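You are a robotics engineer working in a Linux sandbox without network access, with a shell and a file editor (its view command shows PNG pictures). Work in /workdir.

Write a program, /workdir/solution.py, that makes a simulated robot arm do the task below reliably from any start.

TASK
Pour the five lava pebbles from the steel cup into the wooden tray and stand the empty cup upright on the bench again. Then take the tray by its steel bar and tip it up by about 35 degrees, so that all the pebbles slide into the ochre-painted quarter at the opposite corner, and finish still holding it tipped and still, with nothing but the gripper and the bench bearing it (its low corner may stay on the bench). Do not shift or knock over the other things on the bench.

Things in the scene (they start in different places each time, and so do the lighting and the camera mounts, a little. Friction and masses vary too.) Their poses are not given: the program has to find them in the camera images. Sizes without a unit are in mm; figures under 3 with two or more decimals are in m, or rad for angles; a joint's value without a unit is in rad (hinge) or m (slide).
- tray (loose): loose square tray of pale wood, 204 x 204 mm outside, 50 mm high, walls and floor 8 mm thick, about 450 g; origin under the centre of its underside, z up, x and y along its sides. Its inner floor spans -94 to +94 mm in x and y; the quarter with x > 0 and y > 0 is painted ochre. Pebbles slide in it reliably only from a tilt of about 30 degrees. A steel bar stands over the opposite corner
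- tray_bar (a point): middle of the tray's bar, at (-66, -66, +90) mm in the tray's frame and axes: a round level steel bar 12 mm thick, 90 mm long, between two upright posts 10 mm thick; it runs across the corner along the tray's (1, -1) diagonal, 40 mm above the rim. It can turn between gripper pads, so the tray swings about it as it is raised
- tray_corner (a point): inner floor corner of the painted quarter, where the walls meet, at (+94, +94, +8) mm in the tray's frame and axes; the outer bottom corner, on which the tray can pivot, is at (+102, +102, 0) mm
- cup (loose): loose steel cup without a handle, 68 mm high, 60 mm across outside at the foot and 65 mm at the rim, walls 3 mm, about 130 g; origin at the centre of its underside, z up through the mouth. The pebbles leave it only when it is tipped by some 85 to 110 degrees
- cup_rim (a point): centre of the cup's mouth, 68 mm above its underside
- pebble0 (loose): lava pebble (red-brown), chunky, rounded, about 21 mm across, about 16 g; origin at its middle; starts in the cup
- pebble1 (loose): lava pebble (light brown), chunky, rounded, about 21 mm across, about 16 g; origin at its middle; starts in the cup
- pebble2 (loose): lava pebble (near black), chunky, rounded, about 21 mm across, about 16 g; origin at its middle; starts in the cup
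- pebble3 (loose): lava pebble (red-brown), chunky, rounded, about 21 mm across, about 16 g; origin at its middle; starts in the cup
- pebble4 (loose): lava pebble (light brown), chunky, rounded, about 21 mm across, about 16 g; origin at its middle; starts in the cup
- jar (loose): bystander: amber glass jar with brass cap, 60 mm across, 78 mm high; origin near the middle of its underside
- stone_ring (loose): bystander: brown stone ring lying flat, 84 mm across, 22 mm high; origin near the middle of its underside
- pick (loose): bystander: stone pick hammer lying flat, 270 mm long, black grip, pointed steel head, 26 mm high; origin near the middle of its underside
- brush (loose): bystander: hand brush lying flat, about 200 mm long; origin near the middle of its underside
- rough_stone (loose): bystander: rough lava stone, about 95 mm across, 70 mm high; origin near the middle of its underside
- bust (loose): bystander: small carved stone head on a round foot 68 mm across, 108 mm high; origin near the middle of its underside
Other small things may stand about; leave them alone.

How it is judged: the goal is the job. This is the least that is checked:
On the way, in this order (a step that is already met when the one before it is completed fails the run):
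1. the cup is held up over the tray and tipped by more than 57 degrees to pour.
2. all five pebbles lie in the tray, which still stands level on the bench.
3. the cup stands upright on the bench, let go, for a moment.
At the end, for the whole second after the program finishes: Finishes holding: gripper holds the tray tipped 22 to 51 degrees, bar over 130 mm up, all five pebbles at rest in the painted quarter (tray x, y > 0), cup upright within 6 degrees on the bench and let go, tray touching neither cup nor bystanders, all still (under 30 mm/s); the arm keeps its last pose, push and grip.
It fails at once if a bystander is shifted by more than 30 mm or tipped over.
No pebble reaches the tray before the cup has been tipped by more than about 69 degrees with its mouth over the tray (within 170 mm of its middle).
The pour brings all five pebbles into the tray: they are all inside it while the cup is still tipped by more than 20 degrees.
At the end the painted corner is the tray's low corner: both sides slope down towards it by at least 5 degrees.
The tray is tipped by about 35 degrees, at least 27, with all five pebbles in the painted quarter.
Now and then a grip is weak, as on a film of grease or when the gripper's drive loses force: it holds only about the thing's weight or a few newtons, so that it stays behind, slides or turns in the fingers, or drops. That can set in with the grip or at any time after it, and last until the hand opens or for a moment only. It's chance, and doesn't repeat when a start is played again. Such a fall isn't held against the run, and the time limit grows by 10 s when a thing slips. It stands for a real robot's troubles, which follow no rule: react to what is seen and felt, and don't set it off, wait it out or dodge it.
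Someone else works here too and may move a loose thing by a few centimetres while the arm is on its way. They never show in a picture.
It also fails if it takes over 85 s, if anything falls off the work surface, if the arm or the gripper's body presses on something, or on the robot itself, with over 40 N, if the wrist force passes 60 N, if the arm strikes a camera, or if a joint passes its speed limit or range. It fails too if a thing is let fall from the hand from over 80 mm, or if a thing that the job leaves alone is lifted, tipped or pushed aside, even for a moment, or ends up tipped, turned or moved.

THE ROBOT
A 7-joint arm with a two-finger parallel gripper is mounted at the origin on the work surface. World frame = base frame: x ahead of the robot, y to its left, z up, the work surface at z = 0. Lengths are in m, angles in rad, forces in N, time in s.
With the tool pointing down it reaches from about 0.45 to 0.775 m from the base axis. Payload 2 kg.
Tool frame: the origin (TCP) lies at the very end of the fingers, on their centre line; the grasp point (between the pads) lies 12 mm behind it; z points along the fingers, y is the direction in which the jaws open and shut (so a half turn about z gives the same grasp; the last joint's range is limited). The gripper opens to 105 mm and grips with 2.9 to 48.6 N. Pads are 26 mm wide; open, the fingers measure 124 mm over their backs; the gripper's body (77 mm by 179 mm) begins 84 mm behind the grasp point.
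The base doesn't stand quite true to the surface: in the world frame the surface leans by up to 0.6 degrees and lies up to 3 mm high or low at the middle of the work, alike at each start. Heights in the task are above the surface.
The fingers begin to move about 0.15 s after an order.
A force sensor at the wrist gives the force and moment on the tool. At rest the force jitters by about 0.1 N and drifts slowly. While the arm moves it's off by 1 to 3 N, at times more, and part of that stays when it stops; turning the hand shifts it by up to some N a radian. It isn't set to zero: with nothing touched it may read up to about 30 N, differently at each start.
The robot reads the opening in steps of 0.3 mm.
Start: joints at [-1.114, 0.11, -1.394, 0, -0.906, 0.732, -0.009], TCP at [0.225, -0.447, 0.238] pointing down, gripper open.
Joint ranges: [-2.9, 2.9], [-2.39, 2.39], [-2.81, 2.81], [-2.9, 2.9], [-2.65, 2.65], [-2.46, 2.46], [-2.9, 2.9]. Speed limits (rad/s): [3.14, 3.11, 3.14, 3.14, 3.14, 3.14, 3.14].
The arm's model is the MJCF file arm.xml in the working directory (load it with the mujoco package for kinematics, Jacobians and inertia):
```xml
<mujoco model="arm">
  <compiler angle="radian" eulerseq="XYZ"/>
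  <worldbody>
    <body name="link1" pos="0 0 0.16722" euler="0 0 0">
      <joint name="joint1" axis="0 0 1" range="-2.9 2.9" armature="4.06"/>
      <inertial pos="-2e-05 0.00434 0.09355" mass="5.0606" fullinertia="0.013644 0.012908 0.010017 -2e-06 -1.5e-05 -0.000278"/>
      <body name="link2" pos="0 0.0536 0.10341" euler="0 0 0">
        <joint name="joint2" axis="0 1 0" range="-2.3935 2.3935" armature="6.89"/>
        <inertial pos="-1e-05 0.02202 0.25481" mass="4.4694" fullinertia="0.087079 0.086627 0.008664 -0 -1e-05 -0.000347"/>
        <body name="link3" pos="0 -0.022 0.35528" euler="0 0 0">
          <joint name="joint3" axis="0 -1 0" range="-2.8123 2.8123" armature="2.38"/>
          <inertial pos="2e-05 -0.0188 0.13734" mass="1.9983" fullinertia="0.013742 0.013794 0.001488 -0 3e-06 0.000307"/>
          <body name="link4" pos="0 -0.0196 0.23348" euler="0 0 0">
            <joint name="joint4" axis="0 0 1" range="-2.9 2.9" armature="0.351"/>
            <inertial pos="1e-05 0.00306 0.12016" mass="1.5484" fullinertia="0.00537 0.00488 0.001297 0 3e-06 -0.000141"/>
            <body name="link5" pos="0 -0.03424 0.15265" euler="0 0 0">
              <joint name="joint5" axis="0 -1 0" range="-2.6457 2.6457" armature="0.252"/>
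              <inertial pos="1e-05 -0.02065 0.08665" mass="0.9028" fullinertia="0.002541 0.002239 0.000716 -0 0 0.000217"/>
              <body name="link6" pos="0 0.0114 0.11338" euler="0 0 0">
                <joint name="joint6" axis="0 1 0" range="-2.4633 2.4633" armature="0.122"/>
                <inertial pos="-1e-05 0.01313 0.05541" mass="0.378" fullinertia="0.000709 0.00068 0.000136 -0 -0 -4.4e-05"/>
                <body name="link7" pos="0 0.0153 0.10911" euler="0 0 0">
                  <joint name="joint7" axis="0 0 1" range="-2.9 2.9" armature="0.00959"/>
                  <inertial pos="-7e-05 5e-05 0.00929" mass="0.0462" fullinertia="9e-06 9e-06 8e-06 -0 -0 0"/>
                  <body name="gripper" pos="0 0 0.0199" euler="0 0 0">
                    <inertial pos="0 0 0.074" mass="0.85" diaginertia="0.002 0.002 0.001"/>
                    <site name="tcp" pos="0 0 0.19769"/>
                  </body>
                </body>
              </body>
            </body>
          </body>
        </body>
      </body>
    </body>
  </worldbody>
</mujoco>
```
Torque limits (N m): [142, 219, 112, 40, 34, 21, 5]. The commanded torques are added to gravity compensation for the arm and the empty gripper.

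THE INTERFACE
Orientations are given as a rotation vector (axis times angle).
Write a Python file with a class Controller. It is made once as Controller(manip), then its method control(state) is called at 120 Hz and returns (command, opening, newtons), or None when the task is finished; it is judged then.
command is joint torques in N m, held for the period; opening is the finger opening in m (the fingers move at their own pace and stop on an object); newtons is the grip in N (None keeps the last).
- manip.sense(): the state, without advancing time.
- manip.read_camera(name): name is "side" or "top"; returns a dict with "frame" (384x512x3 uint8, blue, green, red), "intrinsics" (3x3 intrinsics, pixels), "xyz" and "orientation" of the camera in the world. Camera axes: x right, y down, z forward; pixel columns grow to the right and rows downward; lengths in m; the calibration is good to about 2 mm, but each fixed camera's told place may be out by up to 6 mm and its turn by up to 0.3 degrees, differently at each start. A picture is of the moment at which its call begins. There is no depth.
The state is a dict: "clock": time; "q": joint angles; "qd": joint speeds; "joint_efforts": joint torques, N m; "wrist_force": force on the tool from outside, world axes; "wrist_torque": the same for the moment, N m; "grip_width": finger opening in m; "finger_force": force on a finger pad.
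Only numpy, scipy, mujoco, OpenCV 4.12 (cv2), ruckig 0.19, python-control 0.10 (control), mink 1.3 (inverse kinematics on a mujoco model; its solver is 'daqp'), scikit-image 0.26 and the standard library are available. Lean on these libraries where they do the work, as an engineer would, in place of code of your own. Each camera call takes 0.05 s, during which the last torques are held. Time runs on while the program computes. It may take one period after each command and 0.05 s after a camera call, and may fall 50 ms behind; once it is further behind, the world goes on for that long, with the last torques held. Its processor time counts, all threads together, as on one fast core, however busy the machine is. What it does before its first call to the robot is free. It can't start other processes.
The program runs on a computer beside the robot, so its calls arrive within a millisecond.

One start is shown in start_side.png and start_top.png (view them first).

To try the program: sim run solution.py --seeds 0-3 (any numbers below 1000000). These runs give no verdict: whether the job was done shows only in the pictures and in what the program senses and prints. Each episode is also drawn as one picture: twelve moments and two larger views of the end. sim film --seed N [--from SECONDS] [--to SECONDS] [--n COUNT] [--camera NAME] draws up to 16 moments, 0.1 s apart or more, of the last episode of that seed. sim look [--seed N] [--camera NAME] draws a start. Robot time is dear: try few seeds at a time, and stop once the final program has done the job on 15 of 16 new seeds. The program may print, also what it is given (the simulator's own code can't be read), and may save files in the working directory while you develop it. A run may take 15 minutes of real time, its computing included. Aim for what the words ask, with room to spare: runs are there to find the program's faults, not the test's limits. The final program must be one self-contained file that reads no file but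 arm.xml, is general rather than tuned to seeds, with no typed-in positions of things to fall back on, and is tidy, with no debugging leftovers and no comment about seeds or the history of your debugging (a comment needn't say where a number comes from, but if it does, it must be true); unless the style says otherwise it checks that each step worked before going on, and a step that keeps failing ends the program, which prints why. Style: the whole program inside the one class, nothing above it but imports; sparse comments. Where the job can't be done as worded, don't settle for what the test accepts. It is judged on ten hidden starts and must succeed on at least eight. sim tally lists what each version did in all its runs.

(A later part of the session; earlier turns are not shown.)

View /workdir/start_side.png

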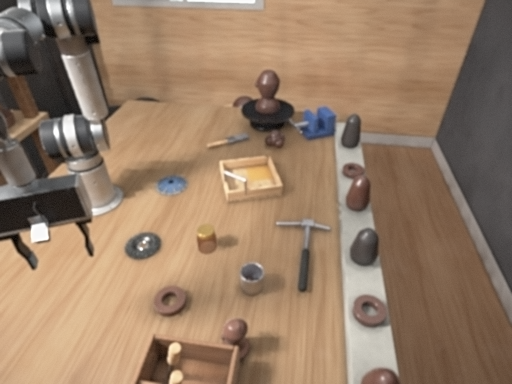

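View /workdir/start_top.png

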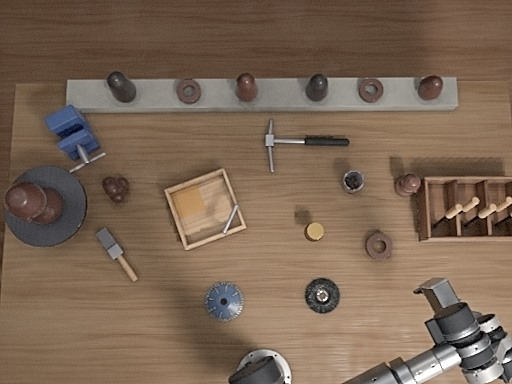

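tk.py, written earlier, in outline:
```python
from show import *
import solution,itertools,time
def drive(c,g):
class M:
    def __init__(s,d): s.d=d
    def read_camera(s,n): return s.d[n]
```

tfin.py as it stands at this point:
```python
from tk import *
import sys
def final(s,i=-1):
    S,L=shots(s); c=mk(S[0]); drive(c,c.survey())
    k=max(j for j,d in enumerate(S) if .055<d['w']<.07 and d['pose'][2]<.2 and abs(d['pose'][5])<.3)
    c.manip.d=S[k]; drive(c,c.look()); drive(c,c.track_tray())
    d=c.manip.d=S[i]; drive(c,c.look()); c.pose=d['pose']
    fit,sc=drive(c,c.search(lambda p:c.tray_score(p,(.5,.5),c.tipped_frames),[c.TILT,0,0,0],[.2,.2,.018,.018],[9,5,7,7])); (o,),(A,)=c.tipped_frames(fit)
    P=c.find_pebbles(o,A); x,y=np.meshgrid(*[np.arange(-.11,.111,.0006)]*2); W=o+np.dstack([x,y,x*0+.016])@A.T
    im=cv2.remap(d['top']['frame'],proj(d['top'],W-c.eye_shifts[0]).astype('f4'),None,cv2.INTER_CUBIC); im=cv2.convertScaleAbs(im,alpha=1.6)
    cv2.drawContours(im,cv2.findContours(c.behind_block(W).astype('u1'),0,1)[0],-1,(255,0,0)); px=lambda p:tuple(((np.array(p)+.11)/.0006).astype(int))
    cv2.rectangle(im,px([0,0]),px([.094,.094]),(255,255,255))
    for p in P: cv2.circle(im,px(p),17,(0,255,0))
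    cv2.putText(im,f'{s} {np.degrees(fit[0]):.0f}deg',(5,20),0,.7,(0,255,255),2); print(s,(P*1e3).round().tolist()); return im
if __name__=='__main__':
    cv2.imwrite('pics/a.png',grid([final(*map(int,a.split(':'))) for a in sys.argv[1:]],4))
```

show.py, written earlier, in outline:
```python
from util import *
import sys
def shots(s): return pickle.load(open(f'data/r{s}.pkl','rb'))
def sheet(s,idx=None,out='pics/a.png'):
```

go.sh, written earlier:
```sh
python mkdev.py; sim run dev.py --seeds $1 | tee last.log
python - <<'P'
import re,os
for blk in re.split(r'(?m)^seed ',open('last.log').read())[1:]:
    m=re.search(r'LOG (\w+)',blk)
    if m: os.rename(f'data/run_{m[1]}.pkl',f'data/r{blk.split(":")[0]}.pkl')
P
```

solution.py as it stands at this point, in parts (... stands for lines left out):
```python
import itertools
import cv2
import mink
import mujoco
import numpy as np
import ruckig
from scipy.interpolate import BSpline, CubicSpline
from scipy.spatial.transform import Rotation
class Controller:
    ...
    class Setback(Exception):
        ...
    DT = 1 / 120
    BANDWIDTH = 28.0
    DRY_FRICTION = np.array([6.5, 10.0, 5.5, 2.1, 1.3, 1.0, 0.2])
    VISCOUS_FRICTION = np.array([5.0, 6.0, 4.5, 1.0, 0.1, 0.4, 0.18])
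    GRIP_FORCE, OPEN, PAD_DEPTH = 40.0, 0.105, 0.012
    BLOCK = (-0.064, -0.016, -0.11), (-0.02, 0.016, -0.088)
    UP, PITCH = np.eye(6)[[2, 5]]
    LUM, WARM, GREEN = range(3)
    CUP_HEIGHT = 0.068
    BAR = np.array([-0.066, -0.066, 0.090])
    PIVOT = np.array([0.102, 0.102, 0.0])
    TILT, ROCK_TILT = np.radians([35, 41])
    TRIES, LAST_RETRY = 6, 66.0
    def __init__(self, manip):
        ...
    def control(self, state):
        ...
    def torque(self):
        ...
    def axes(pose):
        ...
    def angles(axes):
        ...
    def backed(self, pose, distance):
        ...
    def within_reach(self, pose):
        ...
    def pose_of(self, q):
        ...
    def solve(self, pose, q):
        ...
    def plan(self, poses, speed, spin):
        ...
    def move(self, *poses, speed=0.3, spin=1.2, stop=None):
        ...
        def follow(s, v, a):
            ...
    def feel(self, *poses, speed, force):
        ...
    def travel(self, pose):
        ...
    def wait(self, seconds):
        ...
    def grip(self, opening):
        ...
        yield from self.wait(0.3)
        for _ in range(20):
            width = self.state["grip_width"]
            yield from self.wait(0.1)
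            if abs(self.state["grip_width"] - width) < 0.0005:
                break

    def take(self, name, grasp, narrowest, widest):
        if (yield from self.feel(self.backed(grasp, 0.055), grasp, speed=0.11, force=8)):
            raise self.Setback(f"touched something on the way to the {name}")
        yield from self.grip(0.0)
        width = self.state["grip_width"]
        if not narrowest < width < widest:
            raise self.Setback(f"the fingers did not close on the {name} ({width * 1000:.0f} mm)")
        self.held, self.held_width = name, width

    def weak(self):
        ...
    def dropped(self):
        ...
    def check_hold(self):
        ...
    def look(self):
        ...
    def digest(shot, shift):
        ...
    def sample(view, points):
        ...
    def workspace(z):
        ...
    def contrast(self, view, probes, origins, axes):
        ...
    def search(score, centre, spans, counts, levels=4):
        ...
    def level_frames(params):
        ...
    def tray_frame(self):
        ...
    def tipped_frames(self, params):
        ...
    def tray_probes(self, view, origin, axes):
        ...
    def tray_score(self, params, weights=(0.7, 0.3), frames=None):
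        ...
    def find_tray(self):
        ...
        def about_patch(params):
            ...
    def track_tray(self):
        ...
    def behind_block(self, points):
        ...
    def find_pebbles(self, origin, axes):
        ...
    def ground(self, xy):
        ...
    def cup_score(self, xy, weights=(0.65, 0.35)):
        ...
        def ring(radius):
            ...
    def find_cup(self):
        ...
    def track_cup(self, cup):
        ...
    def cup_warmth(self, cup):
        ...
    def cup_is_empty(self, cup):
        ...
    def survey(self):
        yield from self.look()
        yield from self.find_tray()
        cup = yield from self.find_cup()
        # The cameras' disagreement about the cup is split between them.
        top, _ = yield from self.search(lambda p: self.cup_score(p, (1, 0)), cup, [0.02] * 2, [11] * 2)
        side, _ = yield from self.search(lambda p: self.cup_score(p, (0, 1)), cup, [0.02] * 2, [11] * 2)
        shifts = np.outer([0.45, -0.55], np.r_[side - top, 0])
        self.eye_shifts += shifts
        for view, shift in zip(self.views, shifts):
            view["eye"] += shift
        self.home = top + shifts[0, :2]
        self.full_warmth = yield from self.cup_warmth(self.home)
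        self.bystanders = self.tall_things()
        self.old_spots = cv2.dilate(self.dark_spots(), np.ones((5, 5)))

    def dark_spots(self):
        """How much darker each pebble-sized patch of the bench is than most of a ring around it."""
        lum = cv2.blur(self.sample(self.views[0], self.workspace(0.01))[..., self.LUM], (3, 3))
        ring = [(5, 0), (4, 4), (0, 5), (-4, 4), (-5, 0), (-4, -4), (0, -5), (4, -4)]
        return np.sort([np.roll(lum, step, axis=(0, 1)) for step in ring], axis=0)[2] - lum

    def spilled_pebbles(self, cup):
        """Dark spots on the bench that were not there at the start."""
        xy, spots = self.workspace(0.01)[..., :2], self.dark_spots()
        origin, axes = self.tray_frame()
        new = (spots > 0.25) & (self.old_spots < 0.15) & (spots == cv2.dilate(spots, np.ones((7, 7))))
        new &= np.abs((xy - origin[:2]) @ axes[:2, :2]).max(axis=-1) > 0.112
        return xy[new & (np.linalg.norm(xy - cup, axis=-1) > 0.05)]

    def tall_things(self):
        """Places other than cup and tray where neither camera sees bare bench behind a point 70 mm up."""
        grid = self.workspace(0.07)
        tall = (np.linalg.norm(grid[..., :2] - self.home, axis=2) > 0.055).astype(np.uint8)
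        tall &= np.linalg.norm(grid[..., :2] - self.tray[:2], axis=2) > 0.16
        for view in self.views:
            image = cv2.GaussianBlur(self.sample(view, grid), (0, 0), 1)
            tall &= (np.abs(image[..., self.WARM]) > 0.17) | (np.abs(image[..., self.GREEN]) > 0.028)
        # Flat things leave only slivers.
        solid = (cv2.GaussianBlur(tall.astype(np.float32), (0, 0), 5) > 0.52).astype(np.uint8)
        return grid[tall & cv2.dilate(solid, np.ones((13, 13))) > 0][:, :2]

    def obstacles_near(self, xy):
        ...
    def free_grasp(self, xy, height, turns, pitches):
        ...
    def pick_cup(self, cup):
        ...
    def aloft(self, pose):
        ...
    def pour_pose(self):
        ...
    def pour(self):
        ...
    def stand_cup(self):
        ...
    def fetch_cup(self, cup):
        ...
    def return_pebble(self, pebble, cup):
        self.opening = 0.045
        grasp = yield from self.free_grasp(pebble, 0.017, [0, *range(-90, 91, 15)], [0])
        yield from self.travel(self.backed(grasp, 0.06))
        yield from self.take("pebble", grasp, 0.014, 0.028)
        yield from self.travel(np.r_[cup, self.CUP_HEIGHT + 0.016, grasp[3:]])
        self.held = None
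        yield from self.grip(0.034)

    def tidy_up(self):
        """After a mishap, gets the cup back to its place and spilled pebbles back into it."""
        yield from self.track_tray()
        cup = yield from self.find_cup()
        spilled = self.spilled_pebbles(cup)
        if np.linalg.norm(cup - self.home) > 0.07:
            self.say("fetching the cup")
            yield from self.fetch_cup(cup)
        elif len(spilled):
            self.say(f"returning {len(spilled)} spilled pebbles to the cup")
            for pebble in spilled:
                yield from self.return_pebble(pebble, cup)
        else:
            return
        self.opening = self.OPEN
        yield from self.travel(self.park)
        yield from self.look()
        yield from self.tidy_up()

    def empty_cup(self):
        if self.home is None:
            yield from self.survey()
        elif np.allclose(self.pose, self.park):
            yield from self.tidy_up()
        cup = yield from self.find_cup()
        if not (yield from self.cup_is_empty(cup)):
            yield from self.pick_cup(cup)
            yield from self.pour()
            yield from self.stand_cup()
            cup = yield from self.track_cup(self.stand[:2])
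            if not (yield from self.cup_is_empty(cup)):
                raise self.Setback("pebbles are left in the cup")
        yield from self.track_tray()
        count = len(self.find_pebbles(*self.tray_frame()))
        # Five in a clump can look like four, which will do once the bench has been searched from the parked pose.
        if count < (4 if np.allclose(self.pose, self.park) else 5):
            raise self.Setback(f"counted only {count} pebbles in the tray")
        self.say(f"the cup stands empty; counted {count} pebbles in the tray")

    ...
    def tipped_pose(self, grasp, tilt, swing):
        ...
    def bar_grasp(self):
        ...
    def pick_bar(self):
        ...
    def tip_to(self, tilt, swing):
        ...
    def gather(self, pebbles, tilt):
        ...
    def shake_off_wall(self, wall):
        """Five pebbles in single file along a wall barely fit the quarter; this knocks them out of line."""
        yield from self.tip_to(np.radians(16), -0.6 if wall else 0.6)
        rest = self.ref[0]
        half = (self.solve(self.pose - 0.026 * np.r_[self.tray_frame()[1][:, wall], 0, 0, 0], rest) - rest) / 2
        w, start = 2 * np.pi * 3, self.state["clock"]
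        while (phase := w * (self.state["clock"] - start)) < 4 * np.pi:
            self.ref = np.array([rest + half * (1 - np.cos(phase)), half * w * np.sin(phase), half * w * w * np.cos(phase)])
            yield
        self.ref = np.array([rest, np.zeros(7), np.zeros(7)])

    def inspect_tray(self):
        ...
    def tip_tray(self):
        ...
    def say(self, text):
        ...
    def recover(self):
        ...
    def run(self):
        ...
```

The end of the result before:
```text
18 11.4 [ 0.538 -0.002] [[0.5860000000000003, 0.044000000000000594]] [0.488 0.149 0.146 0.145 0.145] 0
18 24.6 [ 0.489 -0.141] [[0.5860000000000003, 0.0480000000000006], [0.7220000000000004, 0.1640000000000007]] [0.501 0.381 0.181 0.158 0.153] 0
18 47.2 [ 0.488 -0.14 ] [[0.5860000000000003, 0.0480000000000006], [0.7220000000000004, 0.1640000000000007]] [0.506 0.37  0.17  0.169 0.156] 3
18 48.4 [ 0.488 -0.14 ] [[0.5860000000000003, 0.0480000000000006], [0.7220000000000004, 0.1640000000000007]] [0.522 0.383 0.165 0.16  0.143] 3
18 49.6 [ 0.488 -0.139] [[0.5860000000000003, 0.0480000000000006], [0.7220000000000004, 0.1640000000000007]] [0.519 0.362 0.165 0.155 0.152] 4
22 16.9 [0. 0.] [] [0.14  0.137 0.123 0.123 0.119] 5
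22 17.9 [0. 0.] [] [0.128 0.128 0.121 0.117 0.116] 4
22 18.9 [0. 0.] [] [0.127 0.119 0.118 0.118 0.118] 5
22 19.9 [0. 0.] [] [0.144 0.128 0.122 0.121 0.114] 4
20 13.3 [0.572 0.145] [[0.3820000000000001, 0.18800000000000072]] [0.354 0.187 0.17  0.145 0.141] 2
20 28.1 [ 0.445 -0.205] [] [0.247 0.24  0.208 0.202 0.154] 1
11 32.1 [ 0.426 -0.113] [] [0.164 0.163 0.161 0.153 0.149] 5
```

```bash
cd /workdir; python - <<'E'
s=open('solution.py').read()
s=s.replace('''        return np.sort([np.roll(lum, step, axis=(0, 1)) for step in ring], axis=0)[2] - lum''','''        return np.sort([np.roll(lum, step, axis=(0, 1)) for step in ring], axis=0)[1] - lum''').replace("than most of a ring","than nearly all of a ring").replace("(spots > 0.25) & (self.old_spots < 0.15)","(spots > 0.22) & (self.old_spots < 0.12)")
s=s.replace('''    def take(self, name, grasp, narrowest, widest):
        if (yield from self.feel(self.backed(grasp, 0.055), grasp, speed=0.11, force=8)):
            raise self.Setback(f"touched something on the way to the {name}")
''','''    def approach(self, grasp):
        if (yield from self.feel(self.backed(grasp, 0.055), grasp, speed=0.11, force=8)):
            raise self.Setback("touched something on the way to a grasp")

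    def take(self, name, narrowest, widest):
''')
import re
s=re.sub(r'( +)yield from self.take\(("\w+"), ([\w.]+), ',r'\1yield from self.approach(\3)\n\1yield from self.take(\2, ',s)
s=s.replace('''        yield from self.travel(self.backed(grasp, 0.06))
        yield from self.approach(grasp)
''','''        yield from self.travel(grasp + 0.06 * self.UP)
        yield from self.move(grasp + 0.012 * self.UP, speed=0.11)
        yield from self.feel(grasp - 0.012 * self.UP, speed=0.03, force=4.5)
        yield from self.move(self.pose + 0.004 * self.UP, speed=0.03)
''').replace('''        yield from self.travel(grasp + 0.06 * self.UP)
        yield from self.move(grasp + 0.012 * self.UP, speed=0.11)
''','''        yield from self.travel(grasp + 0.07 * self.UP)
        yield from self.approach(grasp + 0.012 * self.UP)
''')
a=s.index("    def tidy_up(self):"); b=s.index("    def empty_cup(self):")
s=s[:a]+'''    def tidy_up(self):
        """After a mishap, gets the cup back to its place and spilled pebbles back into it."""
        for _ in range(4):
            yield from self.track_tray()
            cup = yield from self.find_cup()
            spilled = self.spilled_pebbles(cup)
            if np.linalg.norm(cup - self.home) > 0.07:
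                self.say("fetching the cup")
                yield from self.fetch_cup(cup)
            elif len(spilled):
                self.say(f"returning {len(spilled)} spilled pebbles to the cup")
                for pebble in spilled:
                    yield from self.return_pebble(pebble, cup)
            else:
                return
            self.opening = self.OPEN
            yield from self.travel(self.park)
            yield from self.look()
        raise self.Setback("the cup or a pebble is still out of place")

'''+s[b:]
open('solution.py','w').write(s)
from tk import *
for s in (18,22,20,11):
    S,L=shots(s); c=mk(S[0]); drive(c,c.survey())
    for d in S[1:]:
        if not np.allclose(d['pose'],S[0]['pose']): continue
        c.manip.d=d; drive(c,c.look()); drive(c,c.track_tray())
        try: cup=drive(c,c.find_cup())
        except c.Setback: cup=np.zeros(2)
        P=c.spilled_pebbles(cup); sp=c.dark_spots(); xy=c.workspace(0)[...,:2]; o,A=c.tray_frame()
        k=(c.old_spots<.12)&(abs((xy-o[:2])@A[:2,:2]).max(-1)>.112)&(np.linalg.norm(xy-cup,axis=-1)>.05)&(sp==cv2.dilate(sp,np.ones((7,7))))
        print(s,round(d['t'],1),P.round(3).tolist(),np.sort(sp[k])[::-1][:4])
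E
grep -n "approach\|self.take" solution.py; sh go.sh 18 | grep -v drawn; sh go.sh 23 | grep -v drawn; python tfin.py 18 23
```

View /workdir/pics/a.png

```text
18 11.4 [[0.586, 0.044]] [0.475 0.135 0.119 0.116]
18 24.6 [[0.586, 0.048], [0.722, 0.168]] [0.488 0.346 0.153 0.152]
18 47.2 [[0.586, 0.048], [0.722, 0.168]] [0.479 0.324 0.145 0.139]
18 48.4 [[0.586, 0.048], [0.722, 0.168]] [0.494 0.344 0.149 0.14 ]
18 49.6 [[0.586, 0.048], [0.722, 0.168]] [0.489 0.329 0.148 0.129]
22 16.9 [] [0.115 0.112 0.109 0.107]
22 17.9 [] [0.11  0.102 0.086 0.084]
22 18.9 [] [0.106 0.1   0.097 0.097]
22 19.9 [] [0.129 0.105 0.101 0.095]
20 13.3 [] [0.179 0.136 0.134 0.13 ]
20 28.1 [] [0.168 0.144 0.142 0.138]
11 32.1 [[0.654, 0.196]] [0.259 0.141 0.137 0.129]
181:    def approach(self, grasp):
485:        yield from self.approach(self.stand)
486:        yield from self.take("cup", 0.058, 0.068)
530:        yield from self.approach(grasp)
531:        yield from self.take("cup", 0.058, 0.068)
541:        yield from self.approach(grasp + 0.012 * self.UP)
544:        yield from self.take("pebble", 0.014, 0.028)
616:        yield from self.approach(self.grasp)
617:        yield from self.take("bar", 0.009, 0.015)
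seed 18: ran (73.48 s)
  peaks (forces smoothed over 0.04 s; joint_speed as a share of its limit): {'wrist_N': 20.52, 'joint_speed': 0.51}; upsets: ['tray was moved 35 mm at 14.6 s']
  printed:
      7.3 s: the grip on the cup weakened; trying again
      7.7 s: the cup slipped out of the fingers; trying again
     12.0 s: fetching the cup
     25.1 s: returning 2 spilled pebbles to the cup
     38.8 s: the fingers did not close on the pebble (1 mm); trying again
     43.2 s: returning 1 spilled pebbles to the cup
     49.9 s: the fingers did not close on the pebble (1 mm); trying again
     54.4 s: returning 1 spilled pebbles to the cup
     61.1 s: the fingers did not close on the pebble (1 mm); trying again
     65.5 s: returning 1 spilled pebbles to the cup
     72.2 s: giving up: the fingers did not close on the pebble (1 mm)
    LOG a10482
1 run
seed 23: ran (39.8 s)
  peaks (forces smoothed over 0.04 s; joint_speed as a share of its limit): {'wrist_N': 11.94, 'joint_speed': 0.57}; upsets: ['tray was moved 27 mm at 7.4 s']
  printed:
     21.4 s: the cup stands empty; counted 5 pebbles in the tray
     26.1 s: shaking the tray, as all the pebbles lie along one wall
     31.9 s: shaking the tray for a pebble at [82.  4.] mm
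     38.5 s: holding the tray at 35 degrees; no pebble seen off the paint
    LOG 71bf39
1 run
Traceback (most recent call last):
  File "/workdir/tfin.py", line 16, in <module>
    cv2.imwrite('pics/a.png',grid([final(*map(int,a.split(':'))) for a in sys.argv[1:]],4))
                                   ~~~~~^^^^^^^^^^^^^^^^^^^^^^^^
  File "/workdir/tfin.py", line 5, in final
    k=max(j for j,d in enumerate(S) if .055<d['w']<.07 and d['pose'][2]<.2 and abs(d['pose'][5])<.3)
ValueError: max() iterable argument is empty
```

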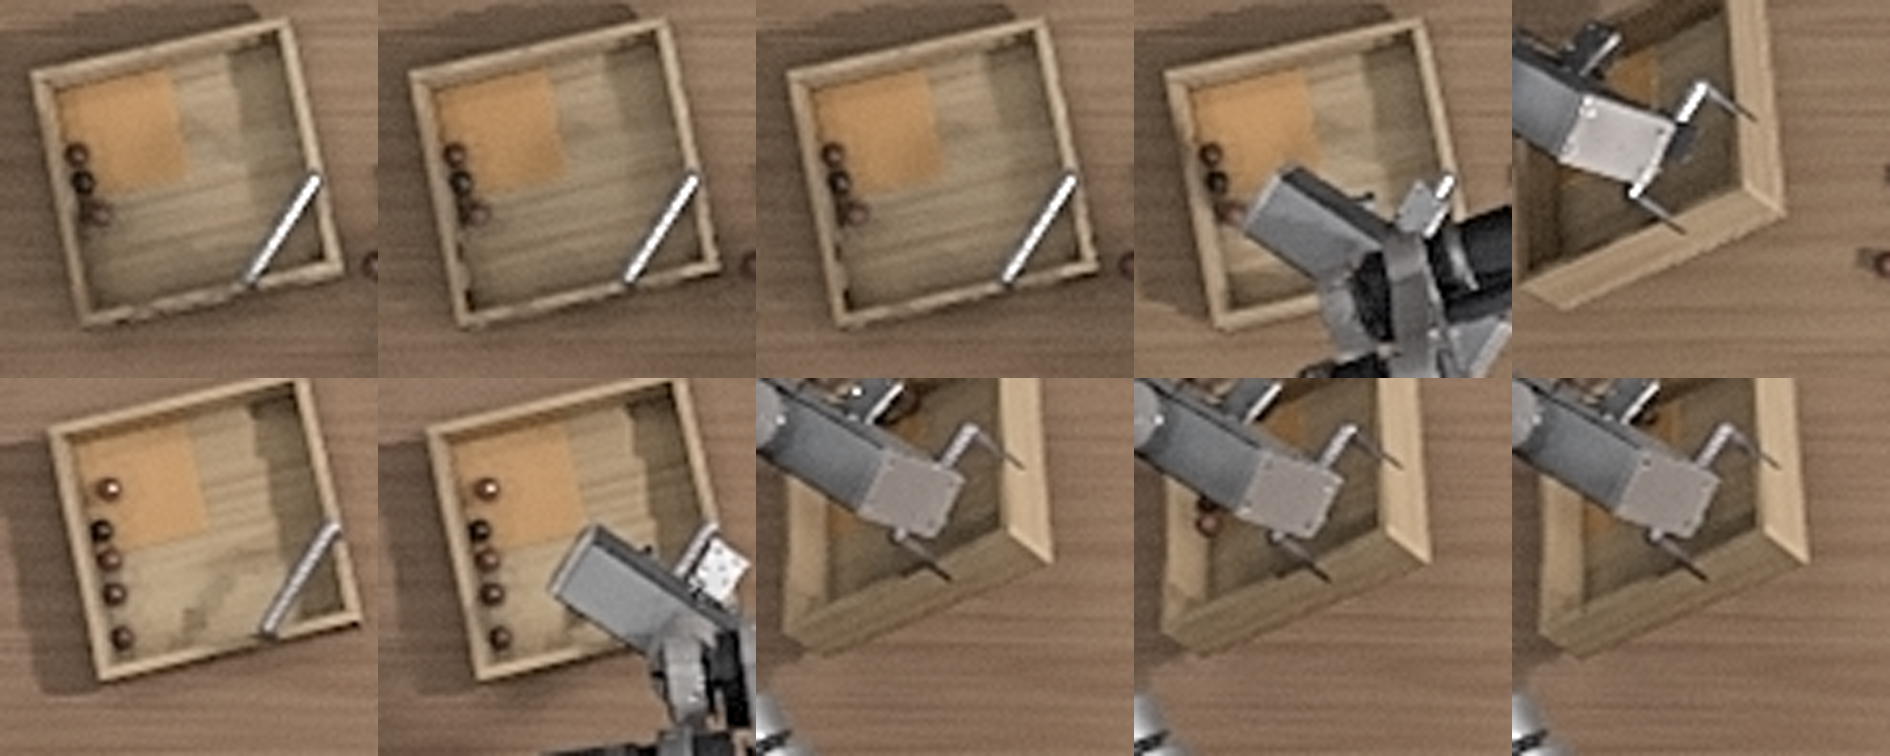

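```bash
cd /workdir; python - <<'E'
from show import *
ims=[]
def crop(d,p,n): 
    u=proj(d[n],[*p,.01]); im=cv2.resize(cv2.getRectSubPix(d[n]['frame'],(41,41),tuple(u)),None,fx=7,fy=7,interpolation=cv2.INTER_CUBIC); cv2.circle(im,(143,143),30,(0,255,0)); return im
for s,t,p in((18,24.6,(.586,.048)),(18,24.6,(.722,.168)),(11,32.1,(.654,.196))):
    d=min(shots(s)[0],key=lambda d:abs(d['t']-t)); ims+=[crop(d,p,'top'),crop(d,p,'side')]
cv2.imwrite('pics/b.png',grid(ims,6))
E
python tfin.py 23:-2 23
```

View /workdir/pics/b.png

View /workdir/pics/a.png

```text
23 [[82.0, 4.0], [2.0, -64.0], [-68.0, 0.0]]
23 [[0.0, -64.0], [-68.0, 8.0]]
```

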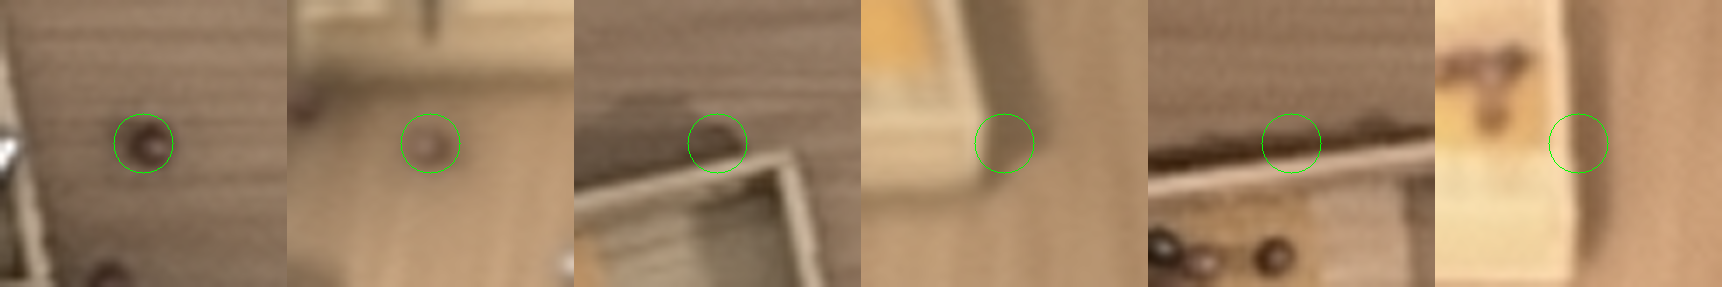

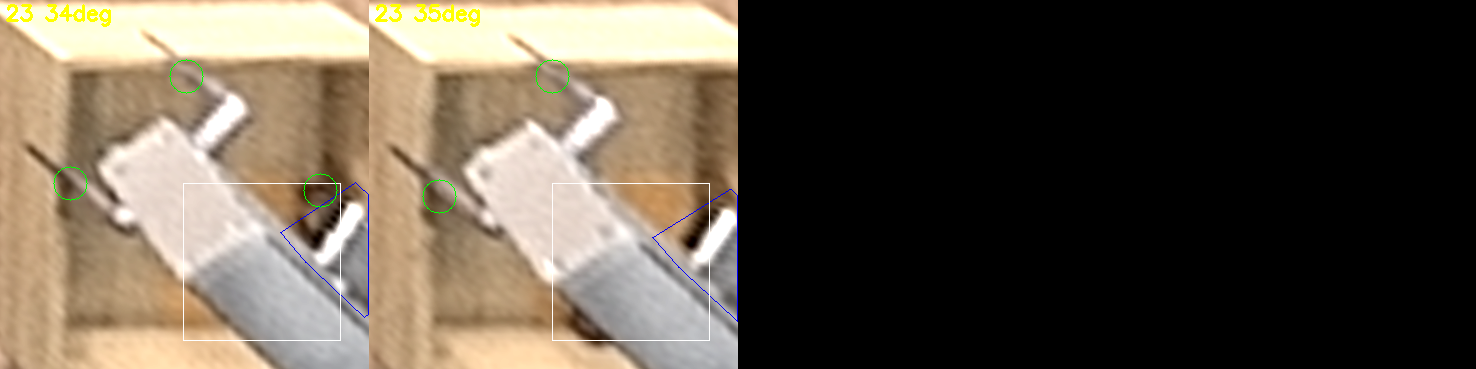

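```bash
cd /workdir; cp data/r18.pkl data/r118.pkl; python - <<'E'
s=open('solution.py').read()
a=s.index("    def dark_spots("); b=s.index("    def tall_things(")
s=s[:a]+'''    def dark_spots(self):
        """How much darker and redder each pebble-sized patch is than most of a ring around it."""
        image = cv2.blur(self.sample(self.views[0], self.workspace(0.01)), (3, 3))
        ring = [(5, 0), (4, 4), (0, 5), (-4, 4), (-5, 0), (-4, -4), (0, -5), (4, -4)]
        lack = np.sort([np.roll(image, step, axis=(0, 1)) for step in ring], axis=0)[2] - image
        return np.minimum(lack[..., self.LUM] / 0.2, lack[..., self.GREEN] / 0.015 + (lack[..., self.LUM] > 0.65))

    def spilled_pebbles(self, cup):
        """Dark spots on the bench that were not there at the start and have not been tried yet."""
        xy, spots = self.workspace(0.01)[..., :2], self.dark_spots()
        origin, axes = self.tray_frame()
        new = (spots > 1) & (self.old_spots < 0.6) & (spots == cv2.dilate(spots, np.ones((7, 7))))
        new &= np.abs((xy - origin[:2]) @ axes[:2, :2]).max(axis=-1) > 0.108
        return xy[new & (np.linalg.norm(xy - cup, axis=-1) > 0.05)]

'''+s[b:]
s=s.replace('''        self.opening = 0.045
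''','''        self.old_spots[np.linalg.norm(self.workspace(0)[..., :2] - pebble, axis=-1) < 0.007] = 1
        self.opening = 0.045
''').replace("-0.6 if wall else 0.6","-0.35 if wall else 0.35")
open('solution.py','w').write(s)
from tk import *
import time
for s in (118,22,20,11,2,3,8,9,13,16,23):
    S,L=shots(s); c=mk(S[0]); drive(c,c.survey())
    pk=[d for d in S[1:] if np.allclose(d['pose'],S[0]['pose'])][:3] or [[d for d in S if d['w']>.1][-1]]
    for d in pk:
        c.manip.d=d; drive(c,c.look()); drive(c,c.track_tray())
        try: cup=drive(c,c.find_cup())
        except c.Setback: cup=np.zeros(2)
        P=c.spilled_pebbles(cup); t=time.time(); sp=c.dark_spots(); t=time.time()-t; xy=c.workspace(0)[...,:2]; o,A=c.tray_frame()
        k=(c.old_spots<.6)&(abs((xy-o[:2])@A[:2,:2]).max(-1)>.108)&(np.linalg.norm(xy-cup,axis=-1)>.05)&(sp==cv2.dilate(sp,np.ones((7,7))))
        ins=(abs((xy-o[:2])@A[:2,:2]).max(-1)<.09)&(sp==cv2.dilate(sp,np.ones((5,5))))
        print(s,round(d['t'],1),P.round(3).tolist(),np.sort(sp[k])[::-1][:4],'in tray',np.sort(sp[ins])[::-1][:5].round(1),round(t,3))
E
```

```text
118 11.4 [[0.514, 0.068], [0.586, 0.044]] [2.439 2.36  0.772 0.762] in tray [0.2 0.1 0.1 0.1 0.1] 0.008
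118 24.6 [[0.49, -0.576], [0.514, 0.068], [0.586, 0.048], [0.77, -0.144]] [2.504 1.883 1.873 1.617] in tray [0.1 0.  0.  0.  0. ] 0.008
118 42.7 [[0.514, 0.068], [0.77, -0.144]] [1.815 1.698 0.651 0.615] in tray [0.1 0.1 0.  0.  0. ] 0.01
22 16.9 [] [0.786 0.745 0.728 0.636] in tray [3.3 2.  1.8 0.8 0.7] 0.008
22 17.9 [] [0.811 0.771 0.764 0.737] in tray [3.3 2.  1.7 0.8 0.5] 0.009
22 18.9 [] [0.972 0.731 0.63  0.626] in tray [3.4 2.1 1.7 0.9 0.5] 0.008
20 13.3 [[0.474, -0.568]] [1.068 0.758 0.634 0.562] in tray [2.6 1.5 1.4 1.3 0.3] 0.009
20 28.1 [] [0.727 0.657 0.597 0.577] in tray [2.9 0.2 0.2 0.1 0.1] 0.01
11 32.1 [] [0.784 0.645 0.574 0.479] in tray [3.  2.7 1.8 0.3 0.2] 0.009
2 20.2 [[0.254, -0.188], [0.274, -0.232], [0.346, -0.208], [0.358, -0.16], [0.374, -0.328], [0.386, -0.152], [0.398, -0.292]] [4.037 2.505 2.043 1.328] in tray [4.3 3.5 3.1 2.2 0.4] 0.01
3 20.8 [[0.514, -0.324], [0.534, -0.452], [0.55, -0.316]] [2.733 2.61  1.72  0.846] in tray [3.3 3.2 2.5 2.  0.3] 0.009
8 20.5 [[0.262, -0.188], [0.282, -0.24], [0.374, -0.156], [0.394, -0.148], [0.418, -0.28]] [2.712 2.483 2.35  2.1  ] in tray [4.3 3.4 2.  0.3 0.3] 0.01
9 19.7 [[0.254, -0.384], [0.286, -0.476], [0.298, -0.452], [0.306, -0.432], [0.358, -0.176], [0.374, -0.156], [0.422, -0.26], [0.45, -0.34], [0.47, -0.252], [0.494, -0.204]] [5.643 4.979 2.58  2.343] in tray [3.6 3.2 1.3 0.8 0.4] 0.009
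13 20.2 [[0.282, -0.556], [0.55, -0.26], [0.582, -0.48], [0.59, -0.392]] [2.039 1.61  1.247 1.235] in tray [1.8 1.6 1.6 1.5 0.5] 0.01
16 48.7 [] [0.823 0.572 0.539 0.533] in tray [2.7 2.7 2.  0.3 0.1] 0.011
23 21.0 [[0.274, -0.408], [0.354, -0.404], [0.506, -0.292], [0.526, -0.42], [0.53, -0.288]] [4.748 2.469 2.132 1.537] in tray [3.8 3.2 2.  2.  0.4] 0.009
```

```bash
cd /workdir; python - <<'E'
s=open('solution.py').read()
a=s.index("        self.bystanders = self.tall_things()"); b=s.index("    def dark_spots(")
s=s[:a]+'''        self.bystanders = self.tall_things()
        taken = self.other_things(self.views[0], self.workspace(0.01))
        self.off_limits = cv2.dilate(taken | (self.dark_spots() > 0.9), np.ones((9, 9))) > 0

    def other_things(self, view, grid):
        """Where the view shows neither bare bench nor the cup or the tray."""
        image = cv2.GaussianBlur(self.sample(view, grid), (0, 0), 1)
        mask = (np.abs(image[..., self.WARM]) > 0.17) | (np.abs(image[..., self.GREEN]) > 0.028)
        for centre, radius in ((self.home, 0.06), (self.tray[:2], 0.16)):
            mask &= np.linalg.norm(grid[..., :2] - centre, axis=2) > radius
        return mask.astype(np.uint8)

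'''+s[b:]
s=s.replace("(self.old_spots < 0.6)","~self.off_limits").replace("(spots > 1)","(spots > 1.15)").replace("self.old_spots[np.linalg.norm(self.workspace(0)[..., :2] - pebble, axis=-1) < 0.007] = 1","self.off_limits |= np.linalg.norm(self.workspace(0)[..., :2] - pebble, axis=-1) < 0.007")
s=s.replace("Dark spots on the bench that were not there at the start and have not been tried yet.","Dark spots on what was free bench at the start, other than those already tried.")
a=s.index('        """Places other than cup'); b=s.index("        # Flat things")
s=s[:a]+'''        """Places where both cameras see something behind a point 70 mm up."""
        grid = self.workspace(0.07)
        tall = self.other_things(self.views[0], grid) & self.other_things(self.views[1], grid)
'''+s[b:]
open('solution.py','w').write(s)
from tk import *
for s in (118,22,20,11,16):
    S,L=shots(s); c=mk(S[0]); drive(c,c.survey())
    for d in [d for d in S[1:] if np.allclose(d['pose'],S[0]['pose'])]:
        c.manip.d=d; drive(c,c.look()); drive(c,c.track_tray())
        try: cup=drive(c,c.find_cup())
        except c.Setback: cup=np.zeros(2)
        print(s,round(d['t'],1),c.spilled_pebbles(cup).round(3).tolist(),'off %.2f'%c.off_limits.mean())
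E
sh go.sh 18 | grep -v drawn; sh go.sh 23 | grep -v drawn
```

```text
118 11.4 [[0.514, 0.068], [0.586, 0.044]] off 0.22
118 24.6 [[0.514, 0.068], [0.586, 0.048]] off 0.22
118 42.7 [[0.514, 0.068]] off 0.22
118 53.8 [[0.514, 0.068]] off 0.22
118 64.9 [[0.514, 0.068]] off 0.22
22 16.9 [] off 0.22
22 17.9 [] off 0.22
22 18.9 [] off 0.22
22 19.9 [] off 0.22
20 13.3 [] off 0.20
20 28.1 [] off 0.20
11 32.1 [] off 0.21
16 48.7 [] off 0.22
seed 18: ran (78.33 s)
  peaks (forces smoothed over 0.04 s; joint_speed as a share of its limit): {'wrist_N': 23.19, 'joint_speed': 0.52}; upsets: ['tray was moved 35 mm at 14.6 s']
  printed:
      7.3 s: the grip on the cup weakened; trying again
      7.7 s: the cup slipped out of the fingers; trying again
     12.0 s: fetching the cup
     25.1 s: returning 2 spilled pebbles to the cup
     63.6 s: counted only 4 pebbles in the tray; trying again
     67.6 s: the cup stands empty; counted 4 pebbles in the tray
     77.0 s: holding the tray at 34 degrees; no pebble seen off the paint
    LOG a10482
1 run
seed 23: ran (33.28 s)
  peaks (forces smoothed over 0.04 s; joint_speed as a share of its limit): {'wrist_N': 10.4, 'joint_speed': 0.57}; upsets: ['tray was moved 27 mm at 7.4 s']
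  printed:
     21.4 s: the cup stands empty; counted 5 pebbles in the tray
     26.1 s: shaking the tray, as all the pebbles lie along one wall
     32.0 s: holding the tray at 35 degrees; no pebble seen off the paint
    LOG 71bf39
1 run
```

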